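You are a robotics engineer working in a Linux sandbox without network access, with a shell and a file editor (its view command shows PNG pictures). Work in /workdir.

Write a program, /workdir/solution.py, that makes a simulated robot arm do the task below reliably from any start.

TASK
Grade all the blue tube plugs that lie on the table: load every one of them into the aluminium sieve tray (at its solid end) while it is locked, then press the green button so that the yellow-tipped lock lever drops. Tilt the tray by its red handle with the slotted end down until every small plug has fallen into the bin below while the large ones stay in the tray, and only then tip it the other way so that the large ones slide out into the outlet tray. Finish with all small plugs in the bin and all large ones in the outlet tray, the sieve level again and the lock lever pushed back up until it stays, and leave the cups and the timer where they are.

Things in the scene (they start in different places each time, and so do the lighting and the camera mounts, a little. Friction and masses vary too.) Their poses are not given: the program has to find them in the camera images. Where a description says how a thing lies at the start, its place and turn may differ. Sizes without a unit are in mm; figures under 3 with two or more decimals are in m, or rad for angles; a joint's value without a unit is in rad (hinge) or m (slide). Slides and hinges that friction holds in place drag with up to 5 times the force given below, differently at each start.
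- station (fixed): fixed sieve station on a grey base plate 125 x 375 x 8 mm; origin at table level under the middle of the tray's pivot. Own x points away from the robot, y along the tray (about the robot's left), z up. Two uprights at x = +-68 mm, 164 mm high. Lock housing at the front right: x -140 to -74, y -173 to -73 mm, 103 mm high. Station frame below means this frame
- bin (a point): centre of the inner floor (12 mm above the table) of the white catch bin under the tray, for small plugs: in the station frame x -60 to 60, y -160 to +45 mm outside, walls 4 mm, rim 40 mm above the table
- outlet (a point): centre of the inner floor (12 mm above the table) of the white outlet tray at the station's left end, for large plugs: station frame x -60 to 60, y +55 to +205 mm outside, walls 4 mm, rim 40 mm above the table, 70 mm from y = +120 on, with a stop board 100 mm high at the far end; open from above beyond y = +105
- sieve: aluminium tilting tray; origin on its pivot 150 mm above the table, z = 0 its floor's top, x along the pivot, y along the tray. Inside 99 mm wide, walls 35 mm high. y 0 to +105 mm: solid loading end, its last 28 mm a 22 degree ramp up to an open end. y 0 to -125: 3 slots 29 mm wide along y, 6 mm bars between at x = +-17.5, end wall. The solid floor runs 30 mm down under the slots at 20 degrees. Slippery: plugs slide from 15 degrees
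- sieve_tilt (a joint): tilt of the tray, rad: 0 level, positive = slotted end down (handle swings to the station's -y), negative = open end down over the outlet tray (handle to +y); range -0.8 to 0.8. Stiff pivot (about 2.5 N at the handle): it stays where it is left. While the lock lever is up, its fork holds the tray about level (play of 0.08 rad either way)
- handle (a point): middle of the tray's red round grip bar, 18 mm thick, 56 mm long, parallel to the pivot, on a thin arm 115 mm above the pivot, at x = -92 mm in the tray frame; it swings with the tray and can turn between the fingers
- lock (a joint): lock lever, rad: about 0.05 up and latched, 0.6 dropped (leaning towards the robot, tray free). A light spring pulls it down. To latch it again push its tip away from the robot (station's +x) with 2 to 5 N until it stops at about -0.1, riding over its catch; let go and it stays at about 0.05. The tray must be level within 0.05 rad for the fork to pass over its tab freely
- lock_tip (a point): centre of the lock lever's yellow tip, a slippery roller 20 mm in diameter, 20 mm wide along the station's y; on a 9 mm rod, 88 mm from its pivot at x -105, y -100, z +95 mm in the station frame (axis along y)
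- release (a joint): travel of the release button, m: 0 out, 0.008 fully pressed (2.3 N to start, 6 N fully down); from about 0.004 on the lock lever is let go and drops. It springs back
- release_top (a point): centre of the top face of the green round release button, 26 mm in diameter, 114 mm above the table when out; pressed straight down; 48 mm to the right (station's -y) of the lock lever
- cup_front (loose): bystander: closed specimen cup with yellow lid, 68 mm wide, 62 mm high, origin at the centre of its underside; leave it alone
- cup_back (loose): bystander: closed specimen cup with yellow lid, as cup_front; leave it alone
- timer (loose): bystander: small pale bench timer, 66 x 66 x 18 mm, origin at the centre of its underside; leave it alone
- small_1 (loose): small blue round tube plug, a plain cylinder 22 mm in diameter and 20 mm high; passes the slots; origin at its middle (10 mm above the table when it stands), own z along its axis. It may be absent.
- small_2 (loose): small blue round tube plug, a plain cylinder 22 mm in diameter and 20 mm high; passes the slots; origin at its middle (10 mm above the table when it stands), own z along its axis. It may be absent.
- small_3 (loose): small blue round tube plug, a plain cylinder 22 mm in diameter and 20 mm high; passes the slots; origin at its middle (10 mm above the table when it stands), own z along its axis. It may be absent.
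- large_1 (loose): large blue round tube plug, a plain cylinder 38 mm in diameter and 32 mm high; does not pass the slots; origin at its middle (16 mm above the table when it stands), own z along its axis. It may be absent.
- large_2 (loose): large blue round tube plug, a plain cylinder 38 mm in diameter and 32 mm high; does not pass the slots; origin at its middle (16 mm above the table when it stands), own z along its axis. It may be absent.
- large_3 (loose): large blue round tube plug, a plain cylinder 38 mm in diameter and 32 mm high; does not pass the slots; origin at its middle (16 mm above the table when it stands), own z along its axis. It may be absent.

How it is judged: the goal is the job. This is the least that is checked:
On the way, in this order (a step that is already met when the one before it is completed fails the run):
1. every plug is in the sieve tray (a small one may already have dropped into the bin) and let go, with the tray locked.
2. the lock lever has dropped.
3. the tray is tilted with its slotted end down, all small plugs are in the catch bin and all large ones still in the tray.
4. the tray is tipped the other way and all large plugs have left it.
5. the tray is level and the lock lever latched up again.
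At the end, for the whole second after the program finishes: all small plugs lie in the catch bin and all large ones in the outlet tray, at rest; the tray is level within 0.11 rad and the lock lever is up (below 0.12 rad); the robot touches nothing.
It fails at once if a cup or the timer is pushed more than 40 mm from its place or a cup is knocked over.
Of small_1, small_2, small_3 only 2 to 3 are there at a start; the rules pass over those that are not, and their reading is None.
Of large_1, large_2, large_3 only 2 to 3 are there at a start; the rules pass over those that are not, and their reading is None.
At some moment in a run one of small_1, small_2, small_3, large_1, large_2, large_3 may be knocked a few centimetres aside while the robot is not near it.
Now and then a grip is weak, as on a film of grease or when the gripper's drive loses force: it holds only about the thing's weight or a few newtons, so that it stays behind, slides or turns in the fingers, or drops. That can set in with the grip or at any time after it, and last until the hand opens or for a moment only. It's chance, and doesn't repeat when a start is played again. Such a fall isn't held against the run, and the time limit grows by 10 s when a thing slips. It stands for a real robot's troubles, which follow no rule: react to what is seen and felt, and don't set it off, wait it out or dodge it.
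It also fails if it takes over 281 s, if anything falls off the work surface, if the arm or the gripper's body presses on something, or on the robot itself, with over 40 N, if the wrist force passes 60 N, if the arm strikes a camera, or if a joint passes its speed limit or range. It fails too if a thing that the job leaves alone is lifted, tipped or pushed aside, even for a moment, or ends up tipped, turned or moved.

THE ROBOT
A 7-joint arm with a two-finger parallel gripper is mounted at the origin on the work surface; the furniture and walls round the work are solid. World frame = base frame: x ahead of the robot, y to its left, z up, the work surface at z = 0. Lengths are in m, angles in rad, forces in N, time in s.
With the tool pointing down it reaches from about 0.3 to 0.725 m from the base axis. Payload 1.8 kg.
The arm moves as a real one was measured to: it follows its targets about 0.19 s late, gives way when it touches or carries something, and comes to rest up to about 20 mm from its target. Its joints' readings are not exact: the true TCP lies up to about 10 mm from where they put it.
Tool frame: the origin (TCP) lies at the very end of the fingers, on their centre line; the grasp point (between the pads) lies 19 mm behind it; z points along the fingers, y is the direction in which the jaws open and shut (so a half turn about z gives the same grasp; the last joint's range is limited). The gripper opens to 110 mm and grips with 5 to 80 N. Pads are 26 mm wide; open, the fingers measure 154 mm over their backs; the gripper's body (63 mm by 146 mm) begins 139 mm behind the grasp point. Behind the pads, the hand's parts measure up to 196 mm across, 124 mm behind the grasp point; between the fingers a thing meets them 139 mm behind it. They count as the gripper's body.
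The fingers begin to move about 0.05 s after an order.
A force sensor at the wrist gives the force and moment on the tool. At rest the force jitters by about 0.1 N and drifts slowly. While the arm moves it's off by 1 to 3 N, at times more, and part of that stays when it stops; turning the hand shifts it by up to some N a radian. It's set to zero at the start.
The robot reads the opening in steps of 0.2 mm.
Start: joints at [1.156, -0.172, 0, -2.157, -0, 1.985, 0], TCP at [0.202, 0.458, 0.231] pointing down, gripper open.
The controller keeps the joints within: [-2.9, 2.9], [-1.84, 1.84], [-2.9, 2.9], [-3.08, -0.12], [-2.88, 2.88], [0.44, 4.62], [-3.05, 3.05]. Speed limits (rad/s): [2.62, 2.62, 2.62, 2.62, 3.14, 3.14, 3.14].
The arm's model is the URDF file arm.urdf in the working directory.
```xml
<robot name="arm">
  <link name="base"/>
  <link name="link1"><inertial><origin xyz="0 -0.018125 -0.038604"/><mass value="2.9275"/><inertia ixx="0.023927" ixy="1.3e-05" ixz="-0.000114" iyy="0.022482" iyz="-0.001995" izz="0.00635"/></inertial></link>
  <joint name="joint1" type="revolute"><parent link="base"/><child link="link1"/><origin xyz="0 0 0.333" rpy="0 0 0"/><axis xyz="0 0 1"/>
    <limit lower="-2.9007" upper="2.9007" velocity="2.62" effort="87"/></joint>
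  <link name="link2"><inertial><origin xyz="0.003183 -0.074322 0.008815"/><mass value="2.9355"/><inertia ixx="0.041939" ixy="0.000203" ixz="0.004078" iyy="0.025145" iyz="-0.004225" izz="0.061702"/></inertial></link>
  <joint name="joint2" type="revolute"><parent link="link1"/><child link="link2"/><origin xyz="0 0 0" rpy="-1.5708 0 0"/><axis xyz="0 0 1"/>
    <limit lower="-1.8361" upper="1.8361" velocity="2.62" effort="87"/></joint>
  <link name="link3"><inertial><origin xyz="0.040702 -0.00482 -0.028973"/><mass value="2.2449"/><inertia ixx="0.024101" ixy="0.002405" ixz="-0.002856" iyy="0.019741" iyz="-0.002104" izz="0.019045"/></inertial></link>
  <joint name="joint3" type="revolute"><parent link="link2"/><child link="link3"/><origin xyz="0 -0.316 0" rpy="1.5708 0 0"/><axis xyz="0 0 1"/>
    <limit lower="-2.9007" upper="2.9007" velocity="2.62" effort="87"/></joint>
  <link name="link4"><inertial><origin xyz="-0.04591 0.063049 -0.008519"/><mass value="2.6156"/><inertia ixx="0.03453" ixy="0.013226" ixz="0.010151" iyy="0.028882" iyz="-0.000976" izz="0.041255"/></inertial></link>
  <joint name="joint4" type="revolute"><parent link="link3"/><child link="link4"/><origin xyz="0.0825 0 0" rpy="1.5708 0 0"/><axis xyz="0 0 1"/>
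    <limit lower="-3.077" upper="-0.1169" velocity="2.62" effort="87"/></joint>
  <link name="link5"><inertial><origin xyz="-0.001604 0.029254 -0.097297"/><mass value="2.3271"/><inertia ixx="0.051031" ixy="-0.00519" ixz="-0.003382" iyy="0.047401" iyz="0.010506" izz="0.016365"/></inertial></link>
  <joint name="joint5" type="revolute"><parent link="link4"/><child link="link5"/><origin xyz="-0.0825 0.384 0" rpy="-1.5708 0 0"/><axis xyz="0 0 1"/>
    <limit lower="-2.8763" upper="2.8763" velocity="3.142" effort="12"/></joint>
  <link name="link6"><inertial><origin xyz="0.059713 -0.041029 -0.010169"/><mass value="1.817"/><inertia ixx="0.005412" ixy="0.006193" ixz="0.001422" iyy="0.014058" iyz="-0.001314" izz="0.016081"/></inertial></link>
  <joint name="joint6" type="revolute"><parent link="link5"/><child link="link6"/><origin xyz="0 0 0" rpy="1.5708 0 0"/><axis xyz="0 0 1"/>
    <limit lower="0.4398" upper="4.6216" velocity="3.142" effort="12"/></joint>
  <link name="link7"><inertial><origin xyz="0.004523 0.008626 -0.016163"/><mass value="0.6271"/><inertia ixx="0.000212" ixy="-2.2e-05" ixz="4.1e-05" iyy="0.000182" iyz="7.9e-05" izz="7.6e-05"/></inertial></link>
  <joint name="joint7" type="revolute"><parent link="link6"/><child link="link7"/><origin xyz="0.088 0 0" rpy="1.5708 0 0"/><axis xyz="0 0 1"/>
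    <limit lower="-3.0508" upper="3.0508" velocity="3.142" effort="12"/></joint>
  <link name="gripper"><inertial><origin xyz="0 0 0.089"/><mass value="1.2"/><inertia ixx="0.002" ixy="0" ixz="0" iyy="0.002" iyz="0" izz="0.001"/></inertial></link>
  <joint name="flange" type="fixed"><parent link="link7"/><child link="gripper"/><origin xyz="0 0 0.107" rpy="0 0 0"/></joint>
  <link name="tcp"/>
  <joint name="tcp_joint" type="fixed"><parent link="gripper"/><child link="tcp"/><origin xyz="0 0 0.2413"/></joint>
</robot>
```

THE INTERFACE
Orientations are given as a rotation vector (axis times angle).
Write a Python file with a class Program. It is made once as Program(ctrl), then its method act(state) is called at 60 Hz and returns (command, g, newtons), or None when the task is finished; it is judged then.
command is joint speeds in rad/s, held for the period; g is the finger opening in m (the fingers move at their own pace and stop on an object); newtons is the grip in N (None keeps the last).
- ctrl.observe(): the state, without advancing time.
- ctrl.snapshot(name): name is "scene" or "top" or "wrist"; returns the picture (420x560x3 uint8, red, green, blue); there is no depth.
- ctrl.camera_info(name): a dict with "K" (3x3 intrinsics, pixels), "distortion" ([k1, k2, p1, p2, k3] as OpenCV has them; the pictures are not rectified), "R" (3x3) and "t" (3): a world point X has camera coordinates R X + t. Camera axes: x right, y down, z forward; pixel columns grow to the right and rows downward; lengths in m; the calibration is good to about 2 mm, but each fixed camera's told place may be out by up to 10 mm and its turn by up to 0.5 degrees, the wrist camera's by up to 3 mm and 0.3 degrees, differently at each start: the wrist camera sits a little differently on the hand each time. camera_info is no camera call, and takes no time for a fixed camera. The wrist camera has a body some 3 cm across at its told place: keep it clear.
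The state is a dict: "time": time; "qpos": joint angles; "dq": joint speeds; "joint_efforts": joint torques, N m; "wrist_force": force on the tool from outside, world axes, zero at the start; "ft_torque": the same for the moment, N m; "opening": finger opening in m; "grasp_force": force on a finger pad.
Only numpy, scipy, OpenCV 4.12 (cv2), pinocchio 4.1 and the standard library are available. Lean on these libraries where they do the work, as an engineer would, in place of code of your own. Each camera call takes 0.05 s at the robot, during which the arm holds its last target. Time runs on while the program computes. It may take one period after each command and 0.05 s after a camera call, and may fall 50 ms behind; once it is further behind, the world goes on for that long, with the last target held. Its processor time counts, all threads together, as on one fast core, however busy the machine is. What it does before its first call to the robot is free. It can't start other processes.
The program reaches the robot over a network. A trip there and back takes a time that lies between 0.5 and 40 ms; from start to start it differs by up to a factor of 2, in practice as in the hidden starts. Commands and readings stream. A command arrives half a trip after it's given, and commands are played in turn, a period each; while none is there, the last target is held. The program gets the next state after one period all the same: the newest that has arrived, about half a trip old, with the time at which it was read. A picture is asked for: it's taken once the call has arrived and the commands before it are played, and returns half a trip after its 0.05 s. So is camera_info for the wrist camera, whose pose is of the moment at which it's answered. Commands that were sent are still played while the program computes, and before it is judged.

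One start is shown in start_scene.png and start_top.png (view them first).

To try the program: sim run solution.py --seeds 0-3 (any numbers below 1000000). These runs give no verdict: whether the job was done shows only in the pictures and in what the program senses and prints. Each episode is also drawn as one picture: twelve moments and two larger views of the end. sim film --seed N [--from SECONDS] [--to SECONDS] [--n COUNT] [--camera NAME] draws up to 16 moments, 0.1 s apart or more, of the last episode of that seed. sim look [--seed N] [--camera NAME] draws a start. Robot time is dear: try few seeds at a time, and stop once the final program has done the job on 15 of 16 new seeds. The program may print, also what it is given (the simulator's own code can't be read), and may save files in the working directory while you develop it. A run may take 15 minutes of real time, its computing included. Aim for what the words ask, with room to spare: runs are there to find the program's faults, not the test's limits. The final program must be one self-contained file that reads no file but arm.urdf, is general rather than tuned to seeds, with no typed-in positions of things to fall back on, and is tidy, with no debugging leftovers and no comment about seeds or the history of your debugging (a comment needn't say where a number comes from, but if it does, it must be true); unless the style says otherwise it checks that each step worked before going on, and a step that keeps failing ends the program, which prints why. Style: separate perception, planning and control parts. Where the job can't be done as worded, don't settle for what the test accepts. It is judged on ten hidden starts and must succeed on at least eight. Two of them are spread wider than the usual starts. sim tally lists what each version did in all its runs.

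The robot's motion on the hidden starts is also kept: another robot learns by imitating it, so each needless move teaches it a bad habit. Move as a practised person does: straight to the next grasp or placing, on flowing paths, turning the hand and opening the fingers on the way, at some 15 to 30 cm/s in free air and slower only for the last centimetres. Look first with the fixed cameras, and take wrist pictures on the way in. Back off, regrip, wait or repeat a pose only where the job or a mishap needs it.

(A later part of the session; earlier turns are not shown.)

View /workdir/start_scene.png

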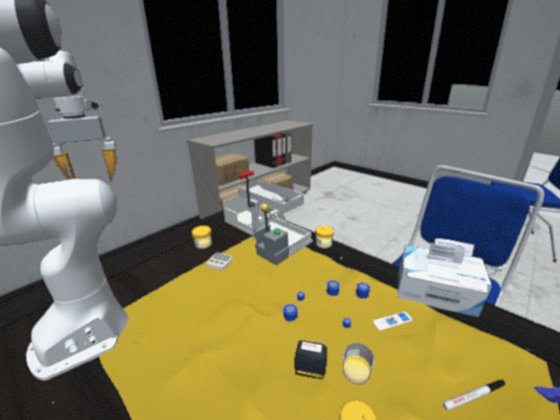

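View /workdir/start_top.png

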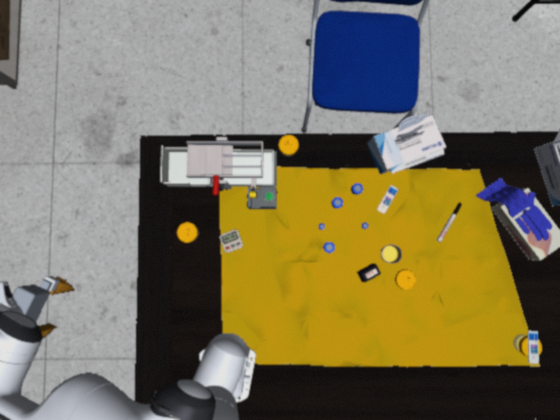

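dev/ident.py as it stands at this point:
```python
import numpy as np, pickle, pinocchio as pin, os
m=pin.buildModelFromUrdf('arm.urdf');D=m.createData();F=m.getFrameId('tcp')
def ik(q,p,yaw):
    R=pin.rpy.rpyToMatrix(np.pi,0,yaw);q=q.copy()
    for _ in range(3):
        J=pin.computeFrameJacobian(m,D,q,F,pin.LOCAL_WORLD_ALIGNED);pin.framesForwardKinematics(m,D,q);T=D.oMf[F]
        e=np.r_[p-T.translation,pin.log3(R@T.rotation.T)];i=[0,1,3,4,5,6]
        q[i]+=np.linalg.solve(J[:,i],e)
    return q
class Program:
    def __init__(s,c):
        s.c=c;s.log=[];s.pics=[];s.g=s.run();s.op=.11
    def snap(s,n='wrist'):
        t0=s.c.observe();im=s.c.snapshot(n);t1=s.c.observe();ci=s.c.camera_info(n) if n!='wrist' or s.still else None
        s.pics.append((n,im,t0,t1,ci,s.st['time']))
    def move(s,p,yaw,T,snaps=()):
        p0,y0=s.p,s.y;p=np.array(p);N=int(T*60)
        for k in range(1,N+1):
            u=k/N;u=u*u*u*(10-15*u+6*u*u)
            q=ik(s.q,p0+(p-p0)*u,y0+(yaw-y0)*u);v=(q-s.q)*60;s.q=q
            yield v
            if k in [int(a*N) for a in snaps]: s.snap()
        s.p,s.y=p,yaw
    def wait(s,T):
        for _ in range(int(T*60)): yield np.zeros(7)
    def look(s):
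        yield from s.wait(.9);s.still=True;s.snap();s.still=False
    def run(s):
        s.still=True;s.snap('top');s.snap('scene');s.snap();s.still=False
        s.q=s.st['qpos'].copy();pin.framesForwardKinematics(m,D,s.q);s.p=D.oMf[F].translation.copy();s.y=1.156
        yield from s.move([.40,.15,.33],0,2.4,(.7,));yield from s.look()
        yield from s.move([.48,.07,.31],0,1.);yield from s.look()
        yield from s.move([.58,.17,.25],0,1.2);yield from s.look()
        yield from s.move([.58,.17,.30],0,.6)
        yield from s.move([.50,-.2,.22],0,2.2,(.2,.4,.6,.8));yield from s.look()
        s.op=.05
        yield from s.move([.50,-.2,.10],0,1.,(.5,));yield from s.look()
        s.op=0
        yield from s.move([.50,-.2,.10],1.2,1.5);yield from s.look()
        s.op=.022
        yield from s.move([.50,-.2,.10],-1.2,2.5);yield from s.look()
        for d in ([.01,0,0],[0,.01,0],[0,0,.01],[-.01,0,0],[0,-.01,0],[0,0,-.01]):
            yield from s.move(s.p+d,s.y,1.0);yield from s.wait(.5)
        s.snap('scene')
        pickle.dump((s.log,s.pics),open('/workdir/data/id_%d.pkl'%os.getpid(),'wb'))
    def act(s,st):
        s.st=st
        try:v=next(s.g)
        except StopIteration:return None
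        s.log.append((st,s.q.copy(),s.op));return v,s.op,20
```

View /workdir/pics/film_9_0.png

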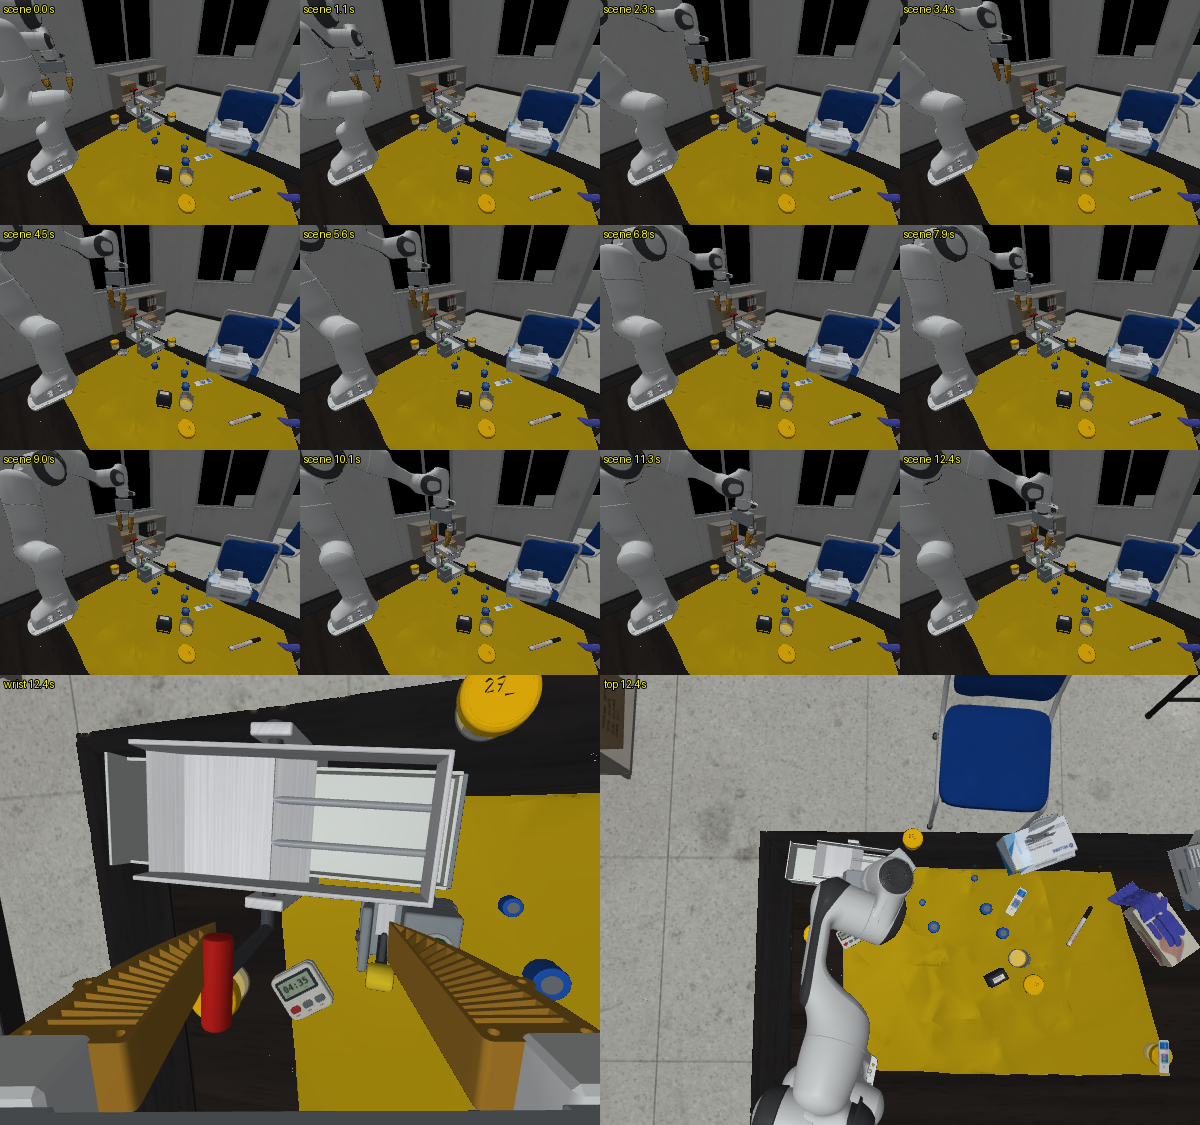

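```bash
cd /workdir; python3 - <<'E'
s=open('dev/ident.py').read()
a=s.index("        yield from s.move([.40,.15");b=s.index("        s.op=.05")
s=s[:a]+'''        yield from s.move([.50,.12,.33],0,2.4,(.7,));yield from s.look()
        yield from s.move([.55,-.06,.32],0,1.2,(.5,));yield from s.look()
        s.op=.04
        yield from s.move([.615,.03,.32],0,1.);yield from s.look()
        yield from s.move([.615,.03,.22],0,1.);yield from s.look()
        yield from s.move([.615,.0,.31],0,.8)
        yield from s.move([.50,-.34,.30],0,2.0,(.2,.4,.6,.8));yield from s.look()
'''+s[b:].replace(".50,-.2,.10",".50,-.34,.08")
open('dev/ident.py','w').write(s)
E
sim run dev/ident.py --seeds 0; ls data
```

```text
seed 0: ran (31.95 s, 0.06 s of it while the program computed)
  peaks (forces smoothed over 0.04 s; joint_speed as a share of its limit): {'wrist_N': 2.24, 'joint_speed': 0.57}
seed 0 drawn, picture: /workdir/pics/film_10_0.png
1 run
id_1133.pkl
p0_963.pkl
p1_965.pkl
p2_960.pkl
p3_959.pkl
p4_991.pkl
p5_1000.pkl
p6_994.pkl
p7_997.pkl
```

```bash
cd /workdir; python3 -c "import matplotlib" ; cat > dev/a1.py <<'E'
import pickle,glob,cv2,numpy as np, pinocchio as pin
np.set_printoptions(precision=4,suppress=True,linewidth=180)
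m=pin.buildModelFromUrdf('arm.urdf');D=m.createData();F=m.getFrameId('tcp')
def fk(q): pin.framesForwardKinematics(m,D,q);return D.oMf[F].copy()
log,pics=pickle.load(open('data/id_1133.pkl','rb'))
t=np.array([l[0]['time'] for l in log]);q=np.array([l[0]['qpos'] for l in log]);qc=np.array([l[1] for l in log])
qc=qc-qc[0]+np.array([1.156,-.172,0,-2.157,0,1.985,0])
for i in range(0,len(t),15): print('%.2f'%t[i],np.round((q[i]-qc[i])*1e3,1),np.round((fk(q[i]).translation-fk(qc[i]).translation)*1e3,1),np.round(log[i][0]['wrist_force'],1),'%.4f'%log[i][0]['opening'],log[i][2])
for p in pics: print(p[0],p[2]['time'],p[3]['time'],p[5])
W=[p[1] for p in pics if p[0]=='wrist'];W+=[W[0]*0]*(18-len(W))
cv2.imwrite('pics/a.png',np.vstack([np.hstack(W[i:i+3]) for i in range(0,18,3)])[:,:,::-1])
E
python3 dev/a1.py
```

View /workdir/pics/a.png

```text
0.00 [-0.   2.1  0.  -6.7 -0.  -0.2  0. ] [-1.3 -2.9 -4.2] [0. 0. 0.] 0.1104 0.11
0.41 [ 9.5  9.3 -0.  -3.   0.   2.5 -3.8] [-4.9  0.7 -5.8] [-0.3 -0.1 -0. ] 0.1100 0.11
0.66 [ 46.2  42.7   0.   15.5  -0.   16.7 -21.7] [-16.9  17.2 -12.3] [-0.9  0.8 -0.1] 0.1100 0.11
0.91 [ 91.1  75.3  -0.3  25.9  -0.   45.2 -38. ] [-27.5  39.2 -20. ] [-0.7  0.5 -1. ] 0.1100 0.11
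1.16 [133.3  68.7  -3.1   7.8  -0.   58.1 -45.3] [-35.9  52.2 -23.3] [ 0.1  0.8 -0.3] 0.1100 0.11
1.41 [153.5  21.5  -7.4 -42.   -0.   65.1 -50.5] [-39.8  54.7 -24.3] [ 0.1  1.  -0.3] 0.1100 0.11
1.66 [ 138.9  -42.4   -9.5 -109.4   -0.    74.8  -58.4] [-41.   46.4 -26.3] [ 1.2 -0.3  0.2] 0.1100 0.11
1.96 [  74.4  -80.8  -10.1 -127.3    0.    67.1  -57.3] [-29.   22.5 -16.4] [ 2.1 -2.6  0.5] 0.1100 0.11
2.21 [  58.6  -79.5  -10.1 -126.1    0.    65.5  -47.2] [-24.9  18.2 -15.2] [-0.4 -0.6  0.1] 0.1100 0.11
2.46 [ 21.5 -47.5 -10.2 -84.3  -0.   52.8 -32.8] [-10.4   3.5 -11.7] [ 0.9 -1.  -0.2] 0.1100 0.11
2.71 [  7.3 -24.6 -10.2 -54.2   0.   42.  -20.8] [-2.7 -2.1 -9.7] [ 0.7 -0.6 -0.3] 0.1100 0.11
2.96 [  7.3 -21.5 -10.1 -49.1  -0.   38.7 -17. ] [-2.2 -1.9 -9.2] [ 0.6 -0.4 -0.1] 0.1100 0.11
3.21 [  7.3 -21.5 -10.1 -48.7   0.   38.1 -16.6] [-2.3 -1.9 -9. ] [ 0.6 -0.5 -0.3] 0.1100 0.11
3.46 [  7.3 -21.5 -10.1 -48.7  -0.   38.1 -16.5] [-2.3 -1.9 -9. ] [ 0.6 -0.4 -0.1] 0.1100 0.11
3.76 [ 23.2 -22.5 -10.1 -48.7  -0.   37.1  -0.5] [-4.5  6.  -8.5] [ 0.5 -0.4 -0.2] 0.1100 0.11
4.01 [ 92.7 -35.5 -10.1 -57.2   0.   31.9  85.2] [-14.7  40.9  -6.4] [ 0.1  1.4 -0.1] 0.1100 0.11
4.31 [ 94.9 -60.  -10.1 -82.2   0.   27.5 101.1] [-18.9  44.1  -5.5] [ 0.8 -1.2 -0.4] 0.1100 0.11
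4.56 [ 74.  -69.7 -10.1 -95.9   0.   28.4  81.4] [-19.1  35.8  -5.9] [ 1.  -0.  -0.6] 0.1100 0.11
4.81 [ 14.6 -35.4 -10.1 -63.7  -0.   29.1  23.3] [-10.3   3.6  -8.6] [ 0.7 -2.2 -0.3] 0.1100 0.11
5.06 [  5.7 -19.8  -8.4 -47.5   0.   29.   12.6] [-5.5 -0.9 -9.3] [ 0.7 -0.6 -0.3] 0.1100 0.11
5.31 [  5.7 -19.7  -6.1 -45.2  -0.   29.1  12.6] [-4.6  0.3 -8.3] [ 0.5 -0.7 -0.1] 0.1100 0.11
5.56 [  5.7 -19.6  -6.1 -45.2  -0.   29.   12.6] [-4.6  0.3 -8.3] [ 0.6 -0.6 -0. ] 0.1100 0.11
5.87 [  3.4 -22.   -6.1 -47.9  -0.   29.5  10.3] [-5.5 -0.9 -8.3] [ 0.5 -0.6 -0. ] 0.1008 0.04
6.12 [-37.8 -64.3  -2.9 -98.1  -0.   38.8 -31.8] [-19.8 -21.2  -7.7] [-0.1 -1.1 -0.1] 0.0411 0.04
6.37 [ -66.1 -116.4    0.2 -165.4    0.    62.5  -74.9] [-31.2 -37.6  -6.2] [-0.1 -1.5 -0. ] 0.0400 0.04
6.62 [ -34.4  -94.1    4.5 -146.4    0.    67.3  -45.6] [-21.  -18.8  -7.5] [0.7 0.5 0. ] 0.0400 0.04
6.87 [ -4.9 -35.5   4.8 -75.5   0.   50.6 -16.4] [-5.5 -0.3 -9.9] [1.  0.4 0.1] 0.0400 0.04
7.12 [ -4.5 -23.1   4.7 -55.5   0.   41.5 -15.1] [-2.5 -0.1 -8.8] [ 0.5 -0.3  0. ] 0.0400 0.04
7.37 [ -4.5 -23.1   4.7 -52.3  -0.   38.6 -14.9] [-2.5 -0.1 -7.5] [ 0.6 -0.4 -0.1] 0.0400 0.04
7.62 [ -4.5 -23.1   4.7 -52.3  -0.   38.4 -14.9] [-2.6 -0.1 -7.5] [ 0.6 -0.5 -0.1] 0.0400 0.04
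7.92 [ -4.5 -20.7   4.7 -30.9   0.   19.3 -14.9] [-2.6 -0.1 -0.4] [ 0.6 -0.2  0. ] 0.0400 0.04
8.17 [ -4.5  -9.5   4.7  60.9   0.  -72.1 -14.7] [-4.3 -0.1 28.8] [-0.1 -0.6  1.2] 0.0400 0.04
8.42 [ -4.5  -5.4   4.7  77.3   0.  -91.8 -14.7] [-2.6 -0.  32.4] [ 0.4 -0.6  0.4] 0.0400 0.04
8.67 [ -4.5   6.7   4.7  21.7   0.  -32.5 -14.6] [-3.4 -0.   3.3] [ 0.6 -0.9 -1.7] 0.0400 0.04
8.92 [ -4.6   9.4   4.7  -1.7  -0.   -7.5 -14.7] [-4.4 -0.1 -7.3] [ 0.4 -0.5  0.2] 0.0400 0.04
9.17 [ -4.5   9.4   4.7  -1.7   0.   -5.3 -14.6] [-3.6 -0.1 -7.1] [ 0.4 -0.6  0. ] 0.0400 0.04
9.42 [ -4.6   9.4   4.6  -1.7   0.   -5.2 -14.7] [-3.6 -0.1 -7.1] [ 0.5 -0.6 -0. ] 0.0400 0.04
9.72 [ -4.3   9.6   4.7  -2.6   0.   -4.1 -14.4] [-3.6  0.1 -7.5] [ 0.4 -0.6 -0. ] 0.0400 0.04
9.97 [ 10.5  20.    4.4 -56.9   0.   62.2   0.4] [ -3.    9.1 -34.1] [-0.1 -0.3 -1.1] 0.0400 0.04
10.22 [  22.4    8.7    3.8 -126.3    0.   133.8   26.7] [  0.7  16.2 -54.3] [-0.   0.1 -0.9] 0.0400 0.04
10.47 [  4.3 -15.7   2.8 -67.6  -0.   62.6  19.7] [  0.2   4.3 -17.3] [ 0.9 -0.7  1.3] 0.0400 0.04
10.72 [  9.4 -10.8   2.7 -29.8   0.   31.7  25.6] [ 1.8  7.4 -4.9] [ 0.6 -0.7  0.3] 0.0400 0.04
11.03 [42.2 22.4  2.6 15.7  0.  15.8 57.2] [11.2 26.9 -4.7] [ 0.7 -0.6  0.3] 0.0400 0.04
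11.28 [ 89.8  59.6   2.1  61.4   0.   -1.9 104.5] [24.5 52.6 -6.5] [0.6 0.7 0.2] 0.0400 0.04
11.57 [102.9  45.7  -2.3  48.    0.  -14.2 118.2] [24.5 54.9 -5.2] [ 0.9 -0.1  0.1] 0.0400 0.04
11.88 [ 82.3  11.5  -3.6   7.2   0.  -12.8  96.8] [15.9 43.4 -4.4] [-0.5 -2.7 -0.2] 0.0400 0.04
12.12 [ 75.9 -20.9  -5.5 -33.1   0.   -2.6  89.1] [10.3 42.  -3.7] [ 1.2 -0.9 -0.2] 0.0400 0.04
12.43 [ 27.9 -36.5  -5.5 -58.9   0.    9.9  41.1] [-5.4 19.5 -5.5] [-0.3 -0.9 -0.2] 0.0400 0.04
12.68 [ 10.  -27.2  -5.5 -50.3   0.   11.   20.1] [-8.5  9.1 -6.8] [ 0.3 -1.  -0.2] 0.0400 0.04
12.93 [  7.1 -21.8  -5.4 -43.8   0.   11.   15.7] [-7.8  6.5 -6.9] [ 0.7 -0.6 -0.1] 0.0400 0.04
13.18 [  7.1 -21.7  -5.4 -43.    0.   11.   15.5] [-7.6  6.4 -6.6] [ 0.6 -0.6  0. ] 0.0400 0.04
13.43 [  7.1 -21.7  -5.5 -43.    0.   11.   15.5] [-7.6  6.4 -6.6] [ 0.6 -0.5  0. ] 0.0400 0.04
13.72 [  7.1 -21.4  -5.5 -35.2   0.    3.5  15.5] [-7.6  6.4 -3.7] [ 0.4 -0.6 -0. ] 0.0458 0.05
13.97 [   7.1  -23.4   -5.4   88.1   -0.  -119.    15.5] [-5.9  5.2 46. ] [-0.1 -0.4  2.9] 0.0500 0.05
14.28 [   7.1  -47.7   -5.4  103.4    0.  -158.9   15.5] [-0.8  1.7 63.4] [ 0.9 -0.6 -1. ] 0.0500 0.05
14.53 [   7.1  -47.9   -5.4   43.4    0.  -104.4   15.5] [-2.4  2.7 39.4] [ 1.  -0.2 -0.6] 0.0500 0.05
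14.78 [ 7.1  8.9 -5.4 -5.   0.  -8.2 15.5] [-6.   5.  -8.2] [ 0.5 -0.4 -1.6] 0.0500 0.05
15.03 [ 7.1 10.7 -5.4 -6.2  0.   0.7 15.5] [-4.4  3.9 -9.1] [ 0.5 -0.6  0.1] 0.0500 0.05
15.28 [ 7.1  9.7 -5.5 -6.2  0.   0.8 15.5] [-4.1  3.7 -8.5] [ 0.5 -0.5  0.1] 0.0500 0.05
15.53 [ 7.1  9.7 -5.5 -6.2 -0.   0.8 15.4] [-4.1  3.7 -8.5] [ 0.4 -0.6 -0. ] 0.0500 0.05
15.83 [ 7.1  9.7 -5.4 -6.2  0.   0.8 43.1] [-4.1  3.7 -8.5] [ 0.5 -0.5  0. ] 0.0087 0
16.08 [  7.1   9.7  -5.4  -6.2   0.    0.7 169.2] [-4.1  3.7 -8.5] [ 0.9 -0.6 -0.1] 0.0005 0
16.33 [  7.1   9.7  -5.4  -6.2   0.    0.7 292.6] [-4.1  3.7 -8.5] [ 0.7 -0.4 -0. ] 0.0005 0
16.58 [  7.1   9.7  -5.4  -6.2   0.    0.8 313.7] [-4.1  3.7 -8.5] [ 0.  -0.1 -0.3] 0.0005 0
16.83 [  7.1   9.7  -5.4  -6.2   0.    0.9 215.8] [-4.1  3.7 -8.5] [0.3 0.2 0.1] 0.0005 0
17.08 [ 7.1  9.7 -5.5 -6.2  0.   0.8 75.9] [-4.1  3.7 -8.5] [ 0.1 -0.1  0.5] 0.0005 0
17.33 [ 7.1  9.7 -5.5 -6.2  0.   0.9 23.1] [-4.1  3.7 -8.5] [-0.1  0.  -0.1] 0.0005 0
17.58 [ 7.1  9.7 -5.5 -6.2  0.   0.9 16.5] [-4.1  3.7 -8.5] [-0.2 -0.1 -0.2] 0.0005 0
17.83 [ 7.1  9.7 -5.4 -6.2 -0.   0.8 15.8] [-4.1  3.7 -8.5] [-0.2 -0.  -0.2] 0.0005 0
18.13 [ 7.1  9.7 -5.4 -6.2  0.   0.9 15.2] [-4.1  3.7 -8.5] [-0.2 -0.1 -0. ] 0.0005 0.022
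18.38 [  7.1   9.6  -5.4  -6.2   0.    0.9 -24.3] [-4.1  3.7 -8.4] [-0.1  0.1 -0.2] 0.0219 0.022
18.63 [   7.1    9.7   -5.5   -6.2    0.     0.9 -137.5] [-4.1  3.6 -8.4] [-0.2  0.4 -0.3] 0.0221 0.022
18.88 [   7.1    9.7   -5.4   -6.2    0.     0.9 -252.1] [-4.1  3.6 -8.4] [0.3 0.4 0.1] 0.0221 0.022
19.13 [   7.     9.7   -5.4   -6.2    0.     0.9 -343.7] [-4.1  3.6 -8.5] [-0.1 -0.6  0. ] 0.0221 0.022
19.38 [   7.     9.7   -5.5   -6.2    0.     0.9 -388.7] [-4.1  3.6 -8.5] [ 0.4 -0.5 -0.5] 0.0221 0.022
19.63 [   7.     9.7   -5.4   -6.2    0.     0.9 -375.8] [-4.1  3.6 -8.4] [ 0.2 -0.1 -0. ] 0.0221 0.022
19.88 [   7.     9.7   -5.5   -6.2    0.     0.9 -308.1] [-4.1  3.6 -8.5] [-0.1 -1.3 -0.5] 0.0221 0.022
20.13 [   7.     9.7   -5.4   -6.2    0.     0.9 -203.4] [-4.1  3.6 -8.5] [ 0.7 -1.6 -0.1] 0.0221 0.022
20.38 [  7.    9.7  -5.4  -6.2   0.    0.9 -94.4] [-4.1  3.6 -8.5] [ 0.4 -1.3 -0. ] 0.0221 0.022
20.63 [  7.    9.7  -5.4  -6.2   0.    0.9 -28. ] [-4.1  3.6 -8.5] [ 0.4 -1.4 -0.2] 0.0221 0.022
20.88 [  7.    9.7  -5.4  -6.2   0.    0.9 -15.4] [-4.1  3.6 -8.4] [ 0.3 -1.3 -0. ] 0.0221 0.022
21.13 [  7.    9.7  -5.5  -6.2  -0.    0.9 -13.9] [-4.1  3.6 -8.5] [ 0.3 -1.2 -0.1] 0.0221 0.022
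21.38 [  7.    9.6  -5.4  -6.2   0.    0.9 -13.8] [-4.1  3.6 -8.4] [ 0.2 -1.2 -0.1] 0.0221 0.022
21.69 [  6.7   8.9  -5.4  -7.4   0.    1.3 -14.1] [-4.5  3.6 -8.5] [ 0.2 -1.2  0. ] 0.0221 0.022
21.94 [  3.8   1.9  -5.4 -17.8   0.    4.7 -16.6] [-7.6  3.6 -8.5] [ 0.3 -1.1  0. ] 0.0221 0.022
22.19 [ -0.3  -8.2  -5.4 -31.5   0.    9.7 -19.4] [-11.4   3.2  -7.9] [ 0.2 -1.1 -0.2] 0.0221 0.022
22.44 [ -2.1 -12.8  -3.2 -33.4   0.   12.  -18.6] [-10.4   2.8  -5.7] [ 0.3 -1.1 -0. ] 0.0221 0.022
22.69 [ -2.2 -12.9  -2.  -31.4   0.   12.1 -17.3] [-9.   2.9 -4.8] [ 0.3 -1.3 -0. ] 0.0221 0.022
22.94 [ -2.2 -12.9  -2.  -31.4   0.   12.1 -17.3] [-9.   2.9 -4.8] [ 0.3 -1.2 -0.1] 0.0221 0.022
23.19 [ -2.7 -12.4  -1.9 -30.6   0.   11.8 -17.7] [-9.   2.6 -4.8] [ 0.3 -1.4 -0.1] 0.0221 0.022
23.44 [ -6.9  -7.7  -1.4 -23.6   0.    9.4 -21.2] [-8.9 -0.3 -4.8] [ 0.1 -1.2 -0.1] 0.0221 0.022
23.69 [-10.3  -1.1   0.2 -13.6   0.    6.1 -22.9] [-7.4 -2.5 -4.8] [-0.3 -1.5  0. ] 0.0221 0.022
23.94 [ -7.1   2.    0.6  -9.1  -0.    4.6 -19.6] [-5.2 -1.3 -4.8] [ 0.6 -1.2  0. ] 0.0221 0.022
24.19 [ -5.    2.    0.6  -9.    0.    4.6 -17.5] [-4.5 -0.2 -4.8] [ 0.3 -1.3 -0.1] 0.0221 0.022
24.44 [ -5.    2.1   0.6  -9.    0.    4.6 -17.4] [-4.5 -0.2 -4.8] [ 0.3 -1.3 -0.1] 0.0221 0.022
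24.69 [ -5.    2.5   0.6  -9.3  -0.    5.4 -17.4] [-4.5 -0.2 -5.1] [ 0.3 -1.3 -0.1] 0.0221 0.022
24.94 [ -5.    7.    0.6 -11.6  -0.   12.1 -17.4] [-4.5 -0.2 -8.3] [ 0.3 -1.3 -0.2] 0.0221 0.022
25.19 [ -5.   13.    0.6 -15.1   0.   21.8 -17.4] [ -4.4  -0.3 -12.6] [ 0.3 -1.3 -0.3] 0.0221 0.022
25.44 [ -5.   11.4   0.6 -16.8   0.   26.3 -17.4] [ -3.5  -0.9 -12. ] [ 0.3 -1.2 -0.2] 0.0221 0.022
25.69 [ -5.    7.9   0.6 -16.8   0.   26.4 -17.4] [-2.7 -1.4 -9.9] [ 0.1 -1.3  0.1] 0.0221 0.022
25.94 [ -5.    7.8   0.6 -16.8   0.   26.4 -17.4] [-2.7 -1.4 -9.8] [ 0.2 -1.3  0. ] 0.0221 0.022
26.19 [ -4.7   8.6   0.6 -15.6   0.   26.1 -17.1] [-2.4 -1.4 -9.8] [ 0.2 -1.3  0. ] 0.0221 0.022
26.44 [ -1.9  15.8   0.6  -5.1   0.   22.6 -14.3] [ 0.7 -1.4 -9.8] [ 0.3 -1.3  0.1] 0.0221 0.022
26.69 [  2.1  25.4   0.6   9.8   0.   17.9 -10.3] [ 5.3 -1.4 -9.5] [ 0.2 -1.2 -0.1] 0.0221 0.022
26.94 [ 3.9 26.2  0.6 12.5  0.  15.7 -8.4] [ 6.2 -0.7 -9. ] [ 0.2 -1.2 -0.1] 0.0221 0.022
27.19 [ 3.1 21.8  0.6  7.   0.  15.6 -8.4] [ 4.4 -0.2 -8.7] [ 0.2 -1.3  0.1] 0.0221 0.022
27.44 [ 2.9 20.9  0.6  5.9  0.  15.7 -8.4] [ 4.1 -0.1 -8.7] [ 0.3 -1.2 -0.1] 0.0221 0.022
27.69 [ 3.4 20.4  0.6  5.  -0.  15.9 -7.9] [ 4.   0.3 -8.7] [ 0.4 -1.2 -0.1] 0.0221 0.022
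27.94 [ 7.  15.7  0.6 -1.8  0.  18.1 -3.5] [ 3.8  3.  -8.7] [ 0.3 -1.3 -0.1] 0.0221 0.022
28.19 [  8.5   8.9   0.6 -11.7   0.   21.3   2.6] [ 2.3  5.1 -8.7] [ 0.2 -1.3  0. ] 0.0221 0.022
28.44 [  5.4   5.8   0.6 -16.4  -0.   22.7   5.4] [ 0.3  4.2 -8.7] [ 0.1 -1.4  0. ] 0.0221 0.022
28.69 [  3.6   5.7   0.6 -16.5   0.   22.8   5.4] [-0.3  3.3 -8.7] [ 0.4 -1.3  0. ] 0.0221 0.022
28.94 [  3.6   5.7   0.6 -16.5   0.   22.8   5.5] [-0.3  3.3 -8.7] [ 0.5 -1.2  0. ] 0.0221 0.022
29.19 [  3.6   5.2   0.6 -16.2   0.   22.    5.4] [-0.3  3.3 -8.3] [ 0.4 -1.3  0. ] 0.0221 0.022
29.44 [  3.6   0.8   0.6 -13.7   0.   15.2   5.5] [-0.3  3.3 -5.2] [ 0.4 -1.2 -0.1] 0.0221 0.022
29.69 [  3.6  -5.4   0.6 -10.2   0.    5.4   5.4] [-0.3  3.4 -0.7] [ 0.4 -1.3 -0. ] 0.0221 0.022
29.94 [  3.6  -7.3   0.6 -10.6   0.    1.    5.5] [-1.4  4.1 -0.1] [ 0.3 -1.1 -0.1] 0.0221 0.022
30.19 [  3.6  -4.8   0.6 -11.2   0.    0.9   5.4] [-2.2  4.6 -1.9] [ 0.3 -1.3  0.1] 0.0221 0.022
30.44 [  3.6  -4.7   0.6 -11.2   0.    0.9   5.4] [-2.2  4.7 -2. ] [ 0.4 -1.3  0.1] 0.0221 0.022
top 0.0 0.05 0.0
scene 0.05 0.1 0.0
wrist 0.1 0.1583 0.0
wrist 1.825 1.875 1.825
wrist 3.5083 3.5583 3.5083
wrist 4.1583 4.2083 4.1583
wrist 5.7083 5.7667 5.7083
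wrist 7.6667 7.7167 7.6667
wrist 9.6167 9.6667 9.6167
wrist 10.8667 10.925 10.8667
wrist 11.325 11.375 11.325
wrist 11.775 11.825 11.775
wrist 12.225 12.275 12.225
wrist 13.575 13.625 13.575
wrist 14.125 14.1833 14.125
wrist 15.5833 15.6333 15.5833
wrist 18.0333 18.0833 18.0333
wrist 21.4833 21.5333 21.4833
scene 30.5417 30.5917 30.5417
Traceback (most recent call last):
  File "<string>", line 1, in <module>
    import matplotlib
ModuleNotFoundError: No module named 'matplotlib'
```

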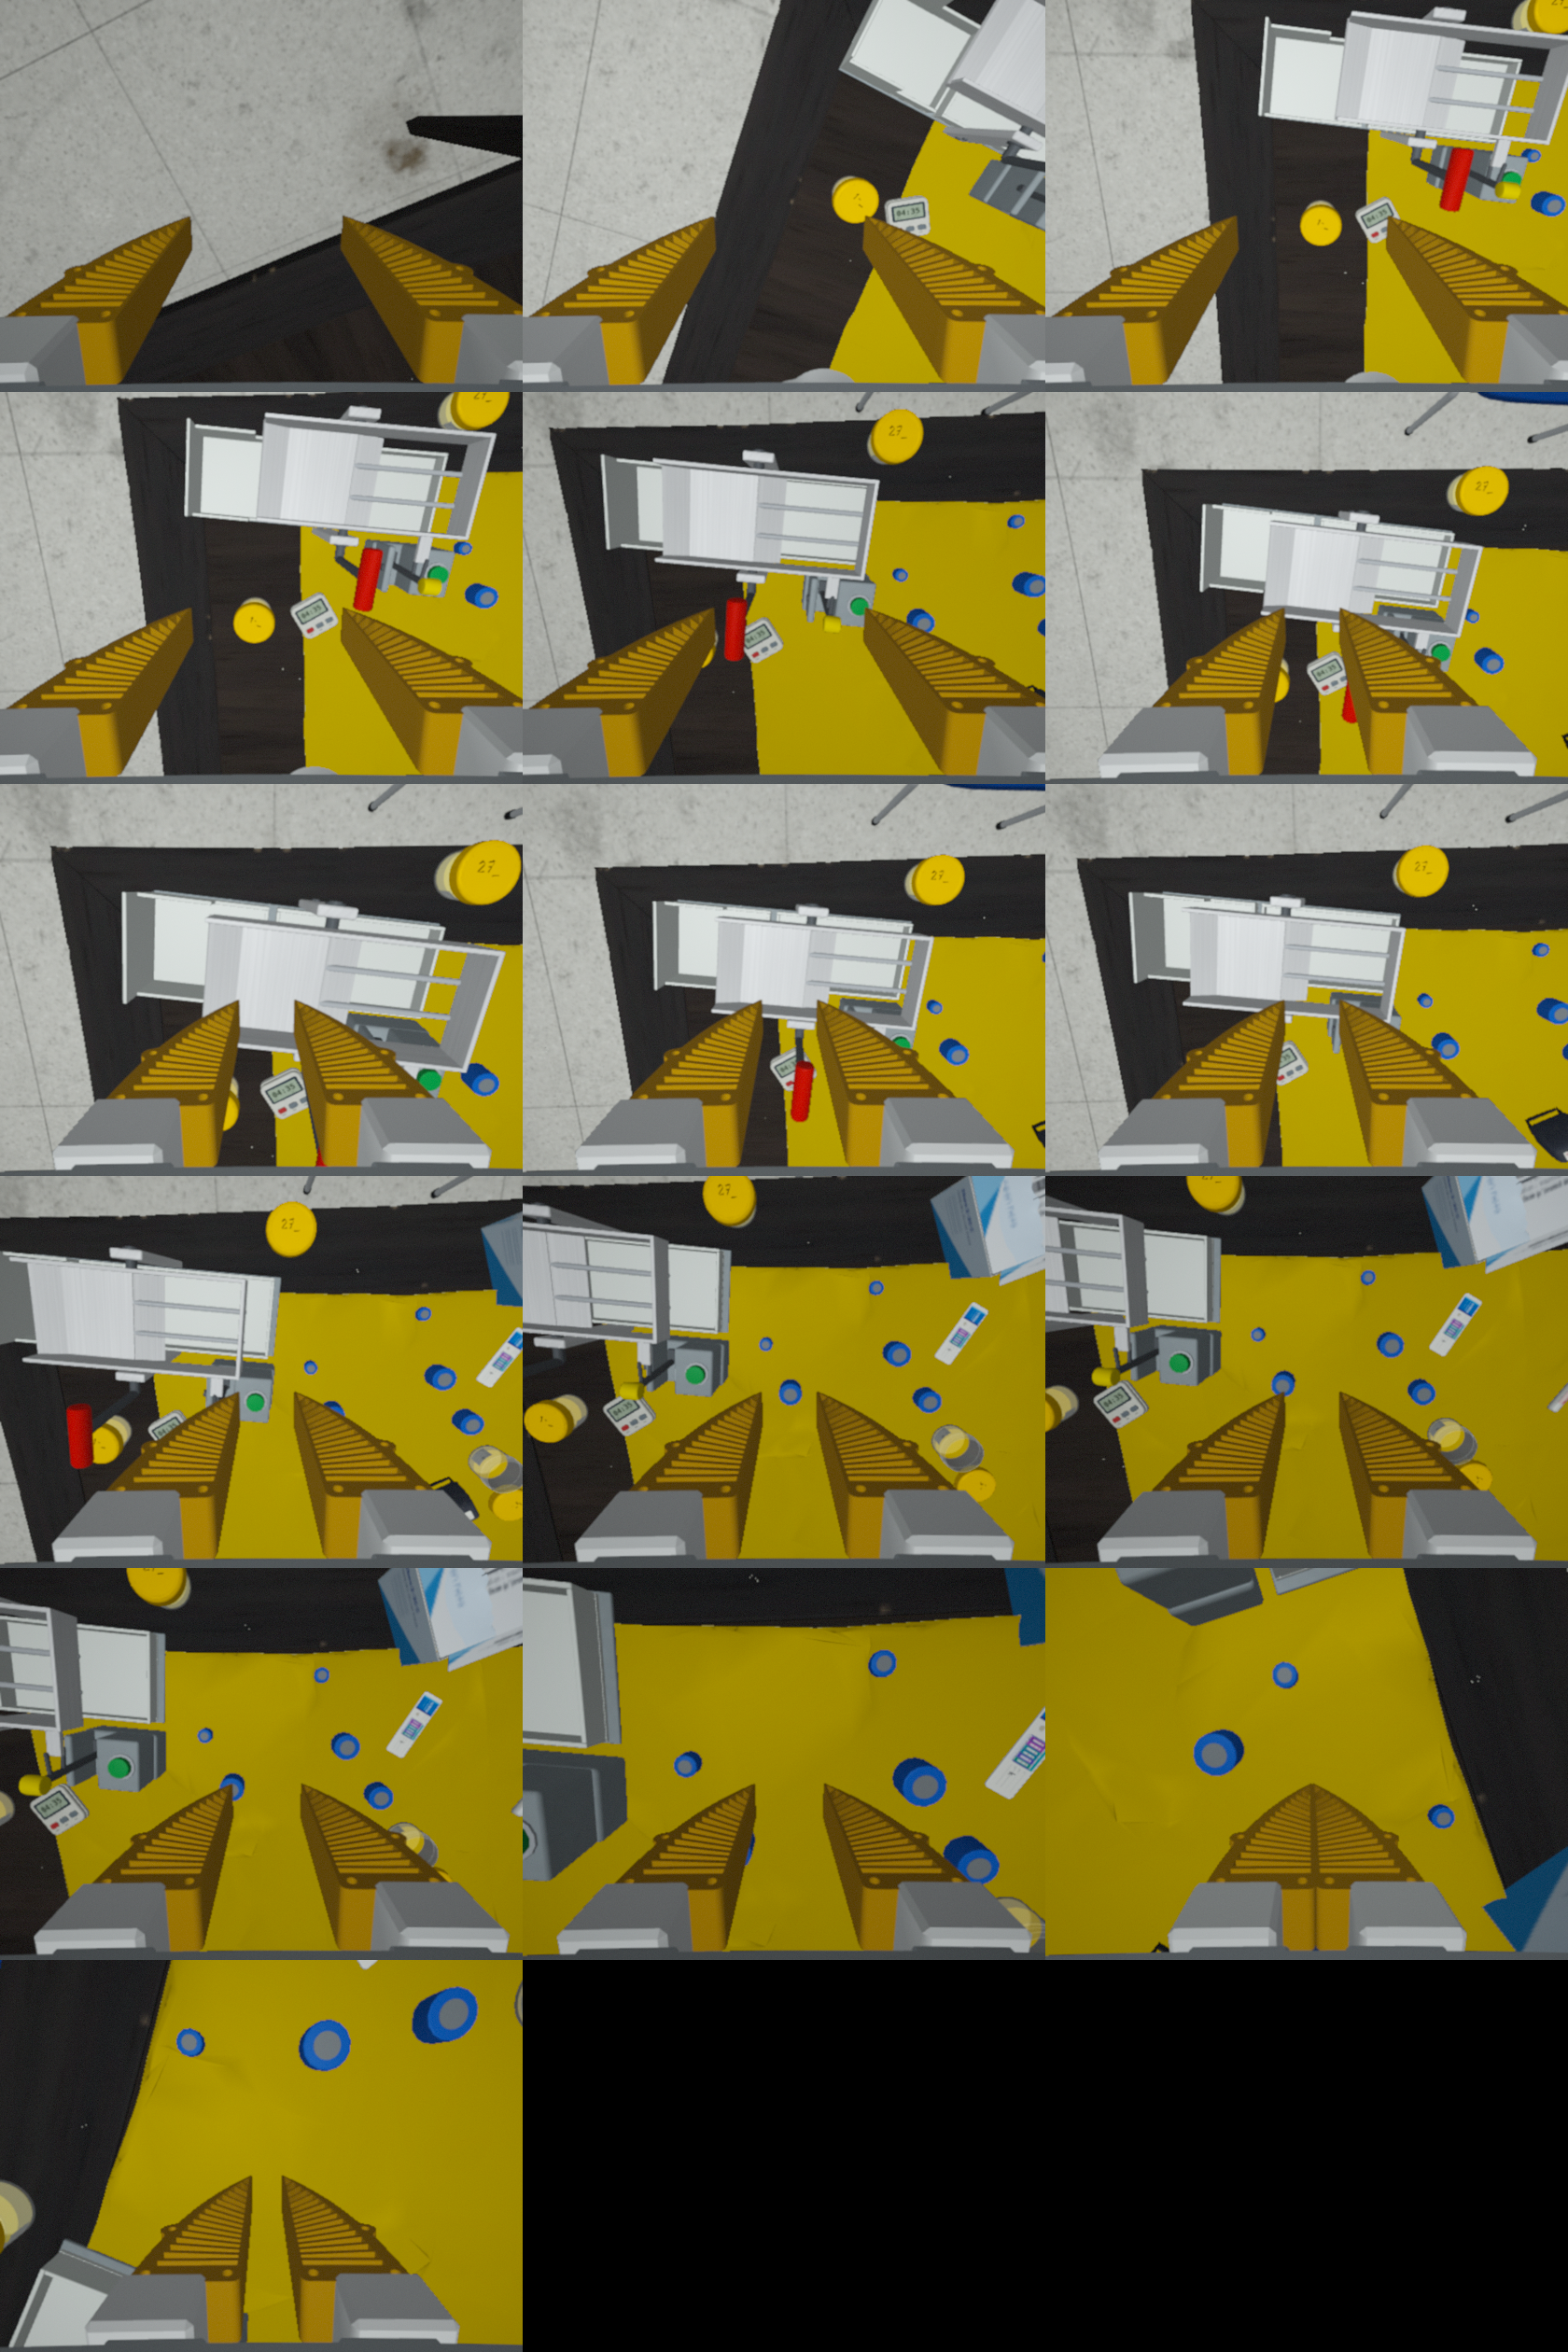

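```bash
cd /workdir; cat > dev/a2.py <<'E'
exec(open('dev/a1.py').read().split("for i in range(0,len(t),15)")[0])
dq=np.array([l[0]['dq'] for l in log]);eff=np.array([l[0]['joint_efforts'] for l in log])
print(np.unique(np.round(np.diff(t),3),return_counts=True))
tt=np.arange(0.5,t[-1],1/60)
I=lambda a,tt,tx=t:np.stack([np.interp(tt,tx,a[:,j]) for j in range(7)],1)
Q=I(q,tt);V=I(dq,tt);A=np.gradient(V,tt,axis=0)
G=np.array([pin.computeGeneralizedGravity(m,D,x).copy() for x in Q]);MA=np.array([pin.rnea(m,D,x,v,a).copy() for x,v,a in zip(Q,V,A)])-G
for j in (0,1,2,3,5,6):
  for d in (0.02,.035,.05,.065,.08):
    e=(I(qc,tt-d)-Q)[:,j];k=abs(V[:,j])>(.01 if j!=2 else .003)
    X=np.c_[V[:,j],np.sign(V[:,j]),MA[:,j],np.ones(len(tt)),G[:,j]][k]
    c=np.linalg.lstsq(X,e[k],rcond=None)[0];print(j+1,d,c,'rms',np.std(X@c-e[k]).round(5))
# camera consistency
def back(ci,uv,z):
    n=cv2.undistortPoints(np.array([[uv]],float),ci['K'],ci['distortion'])[0,0]
    r=ci['R'].T@np.r_[n,1];c=-ci['R'].T@ci['t'];return c+r*(z-c[2])/r[2]
c0=pics[2][4];T0=fk(pics[2][3]['qpos']);M=T0.inverse()*pin.SE3(c0['R'],c0['t']).inverse();print(M)
for n,im,s0,s1,ci,_ in pics[3:-1]:
    h=cv2.cvtColor(im,cv2.COLOR_RGB2HSV);H,S,V=[h[...,i].astype(int) for i in range(3)]
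    if ci: print('  told-vs-fk',(fk(s1['qpos'])*M).translation+ci['R'].T@ci['t'])
    for nm,mk,z in(('red',((H<6)|(H>172))&(S>150)&(V>40),.265),('green',(H>50)&(H<85)&(S>90)&(V>60),.114),('blue',(H>102)&(H<120)&(S>120),.01)):
        k,l,st,c=cv2.connectedComponentsWithStats(mk.astype('u1'))
        for i in range(1,k):
            if st[i,4]<80: continue
            o=[]
            if nm=='blue':
                hull=cv2.convexHull(np.argwhere(l==i)[:,::-1]);mm=cv2.moments(hull);c[i]=mm['m10']/mm['m00'],mm['m01']/mm['m00']
            for s in (s0,s1):
                C=(fk(s['qpos'])*M).inverse();o.append(back(dict(c0,R=C.rotation,t=C.translation),c[i],z)[:2])
            if nm!='blue' or np.linalg.norm(o[0]-[.505,-.235])<.03 or np.linalg.norm(o[0]-[.59,-.41])<.03: print('%.2f'%s0['time'],nm,st[i,4],*o,bool(ci),np.median(h[l==i],0))
E
python3 dev/a2.py
```

```text
(array([0.017, 0.067, 0.075, 0.175]), array([1759,   11,    4,    1]))
1 0.02 [0.1686 0.0067 0.0092 0.     0.    ] rms 0.00607
1 0.035 [0.1556 0.0065 0.0081 0.0003 0.    ] rms 0.00493
1 0.05 [0.1424 0.0062 0.007  0.0004 0.    ] rms 0.00407
1 0.065 [0.1289 0.006  0.0059 0.0006 0.    ] rms 0.00359
1 0.08 [0.1152 0.0058 0.0048 0.0007 0.    ] rms 0.00348
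2 0.02 [0.2267 0.0095 0.0061 0.0473 0.0013] rms 0.0162
2 0.035 [0.2166 0.0095 0.0057 0.0455 0.0013] rms 0.01553
2 0.05 [0.2058 0.0095 0.0053 0.0438 0.0012] rms 0.01494
2 0.065 [0.1944 0.0095 0.0049 0.0421 0.0012] rms 0.01444
2 0.08 [0.1823 0.0096 0.0045 0.0405 0.0011] rms 0.01402
3 0.02 [-0.0671  0.0015  0.0011  0.0032 -0.0159] rms 0.00337
3 0.035 [-0.0671  0.0015  0.0011  0.0032 -0.0159] rms 0.00337
3 0.05 [-0.0671  0.0015  0.0011  0.0032 -0.0159] rms 0.00337
3 0.065 [-0.0671  0.0015  0.0011  0.0032 -0.0159] rms 0.00337
3 0.08 [-0.0671  0.0015  0.0011  0.0032 -0.0159] rms 0.00337
4 0.02 [ 0.1897  0.0267  0.0105 -0.094   0.0047] rms 0.01436
4 0.035 [ 0.1808  0.0259  0.0089 -0.0886  0.0045] rms 0.01328
4 0.05 [ 0.1712  0.0251  0.0073 -0.0835  0.0043] rms 0.01244
4 0.065 [ 0.1608  0.0244  0.0057 -0.0786  0.0041] rms 0.01186
4 0.08 [ 0.1498  0.0237  0.0041 -0.0738  0.0039] rms 0.01154
6 0.02 [ 0.1719  0.0212 -0.117   0.4462 -0.1739] rms 0.01131
6 0.035 [ 0.1637  0.0191 -0.1068  0.5536 -0.2142] rms 0.00968
6 0.05 [ 0.1548  0.0172 -0.0963  0.6486 -0.2499] rms 0.00821
6 0.065 [ 0.1449  0.0155 -0.0852  0.7272 -0.2794] rms 0.00702
6 0.08 [ 0.1341  0.0141 -0.0736  0.7893 -0.3027] rms 0.00624
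7 0.02 [ 0.1909  0.0152  1.6581  0.0016 -6.9042] rms 0.014
7 0.035 [ 0.1761  0.0154  0.9251  0.0017 -5.7633] rms 0.01146
7 0.05 [ 0.1612  0.0157  0.2587  0.0018 -4.686 ] rms 0.00914
7 0.065 [ 0.1462  0.0159 -0.3246  0.0018 -3.6839] rms 0.00708
7 0.08 [ 0.131   0.0162 -0.8255  0.0018 -2.7439] rms 0.00539
  R =
-7.87397e-05    -0.970188    -0.242354
    0.999999  0.000307129  -0.00155439
  0.00158249    -0.242354     0.970187
  p =   0.0809006 -0.00173642   -0.222077

  told-vs-fk [-0. -0. -0.]
3.51 red 1481 [ 0.5296 -0.0107] [ 0.5296 -0.0107] True [  2. 245. 191.]
3.51 green 203 [ 0.5053 -0.1556] [ 0.5053 -0.1556] True [ 72. 227. 157.]
3.51 blue 137 [ 0.5259 -0.2472] [ 0.5259 -0.2473] True [108. 214. 174.]
4.16 red 1364 [ 0.5282 -0.0109] [ 0.531  -0.0232] False [  2. 248. 190.]
4.16 green 271 [ 0.502  -0.1564] [ 0.5043 -0.1686] False [ 72. 226. 156.]
4.16 blue 147 [ 0.5244 -0.2473] [ 0.5265 -0.2596] False [108. 216. 170.]
  told-vs-fk [ 0.  0. -0.]
5.71 red 1436 [ 0.5228 -0.0096] [ 0.5228 -0.0095] True [  2. 246. 175.]
5.71 green 269 [ 0.4961 -0.1574] [ 0.4961 -0.1574] True [ 71. 220. 151.]
5.71 blue 129 [ 0.6038 -0.4264] [ 0.6039 -0.4264] True [108. 203. 164.]
5.71 blue 110 [ 0.5186 -0.2487] [ 0.5186 -0.2487] True [108.  202.5 169.5]
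  told-vs-fk [ 0. -0.  0.]
7.67 red 308 [ 0.5073 -0.0073] [ 0.5073 -0.0073] True [  2. 255. 190.]
7.67 green 277 [ 0.499  -0.1585] [ 0.499  -0.1585] True [ 72. 226. 157.]
7.67 blue 101 [ 0.5209 -0.2511] [ 0.5209 -0.2512] True [108. 204. 175.]
  told-vs-fk [ 0. -0.  0.]
9.62 red 82 [ 0.531  -0.0055] [ 0.531  -0.0055] True [  2. 238. 154.]
9.62 green 455 [ 0.4983 -0.1576] [ 0.4983 -0.1576] True [ 72. 232. 154.]
10.87 red 1130 [ 0.5243 -0.0116] [ 0.5242 -0.0144] False [  2. 252. 187.]
10.87 green 147 [ 0.5027 -0.1602] [ 0.5025 -0.163 ] False [ 71. 221. 155.]
10.87 blue 119 [ 0.5199 -0.2503] [ 0.5197 -0.2531] False [108. 206. 176.]
11.32 blue 130 [ 0.6024 -0.4281] [ 0.5974 -0.4404] False [108.  209.5 175. ]
11.32 blue 114 [ 0.5184 -0.2497] [ 0.5135 -0.2622] False [108.  208.5 175. ]
11.78 red 1742 [ 0.5202 -0.0097] [ 0.5144 -0.0258] False [  2. 248. 158.]
11.78 green 295 [ 0.492  -0.1596] [ 0.4861 -0.1754] False [ 71. 214. 152.]
11.78 blue 121 [ 0.5994 -0.4256] [ 0.5933 -0.4412] False [108. 206. 172.]
11.78 blue 94 [ 0.5147 -0.2492] [ 0.5087 -0.2649] False [108.  185.  172.5]
12.22 green 318 [ 0.4883 -0.16  ] [ 0.4838 -0.1696] False [ 71. 207. 143.]
12.22 blue 111 [ 0.5963 -0.4226] [ 0.5918 -0.4319] False [108. 196. 165.]
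12.22 blue 88 [ 0.5108 -0.2476] [ 0.5063 -0.257 ] False [108. 179. 168.]
  told-vs-fk [-0. -0. -0.]
13.57 green 353 [ 0.4866 -0.1605] [ 0.4866 -0.1605] True [ 71. 209. 136.]
13.57 blue 103 [ 0.5948 -0.4216] [ 0.5947 -0.4216] True [108. 192. 160.]
13.57 blue 99 [ 0.5092 -0.2471] [ 0.5092 -0.2472] True [109. 178. 162.]
14.12 green 413 [ 0.4865 -0.1601] [ 0.4926 -0.1699] False [ 71. 213. 136.]
14.12 blue 122 [ 0.5945 -0.4208] [ 0.5955 -0.4187] False [108.  190.  162.5]
14.12 blue 116 [ 0.5089 -0.2466] [ 0.5132 -0.2512] False [108.  188.5 162. ]
  told-vs-fk [-0. -0. -0.]
15.58 blue 428 [ 0.5961 -0.4187] [ 0.5961 -0.4187] True [107.  223.  156.5]
15.58 blue 417 [ 0.509  -0.2431] [ 0.5089 -0.2431] True [108. 220. 151.]
  told-vs-fk [ 0.  0. -0.]
18.03 blue 353 [ 0.5099 -0.2462] [ 0.5099 -0.2461] True [107. 209. 167.]
18.03 blue 375 [ 0.598  -0.4234] [ 0.598  -0.4234] True [107. 225. 155.]
  told-vs-fk [-0.  0. -0.]
21.48 blue 438 [ 0.5997 -0.415 ] [ 0.5997 -0.415 ] True [107. 218. 171.]
```

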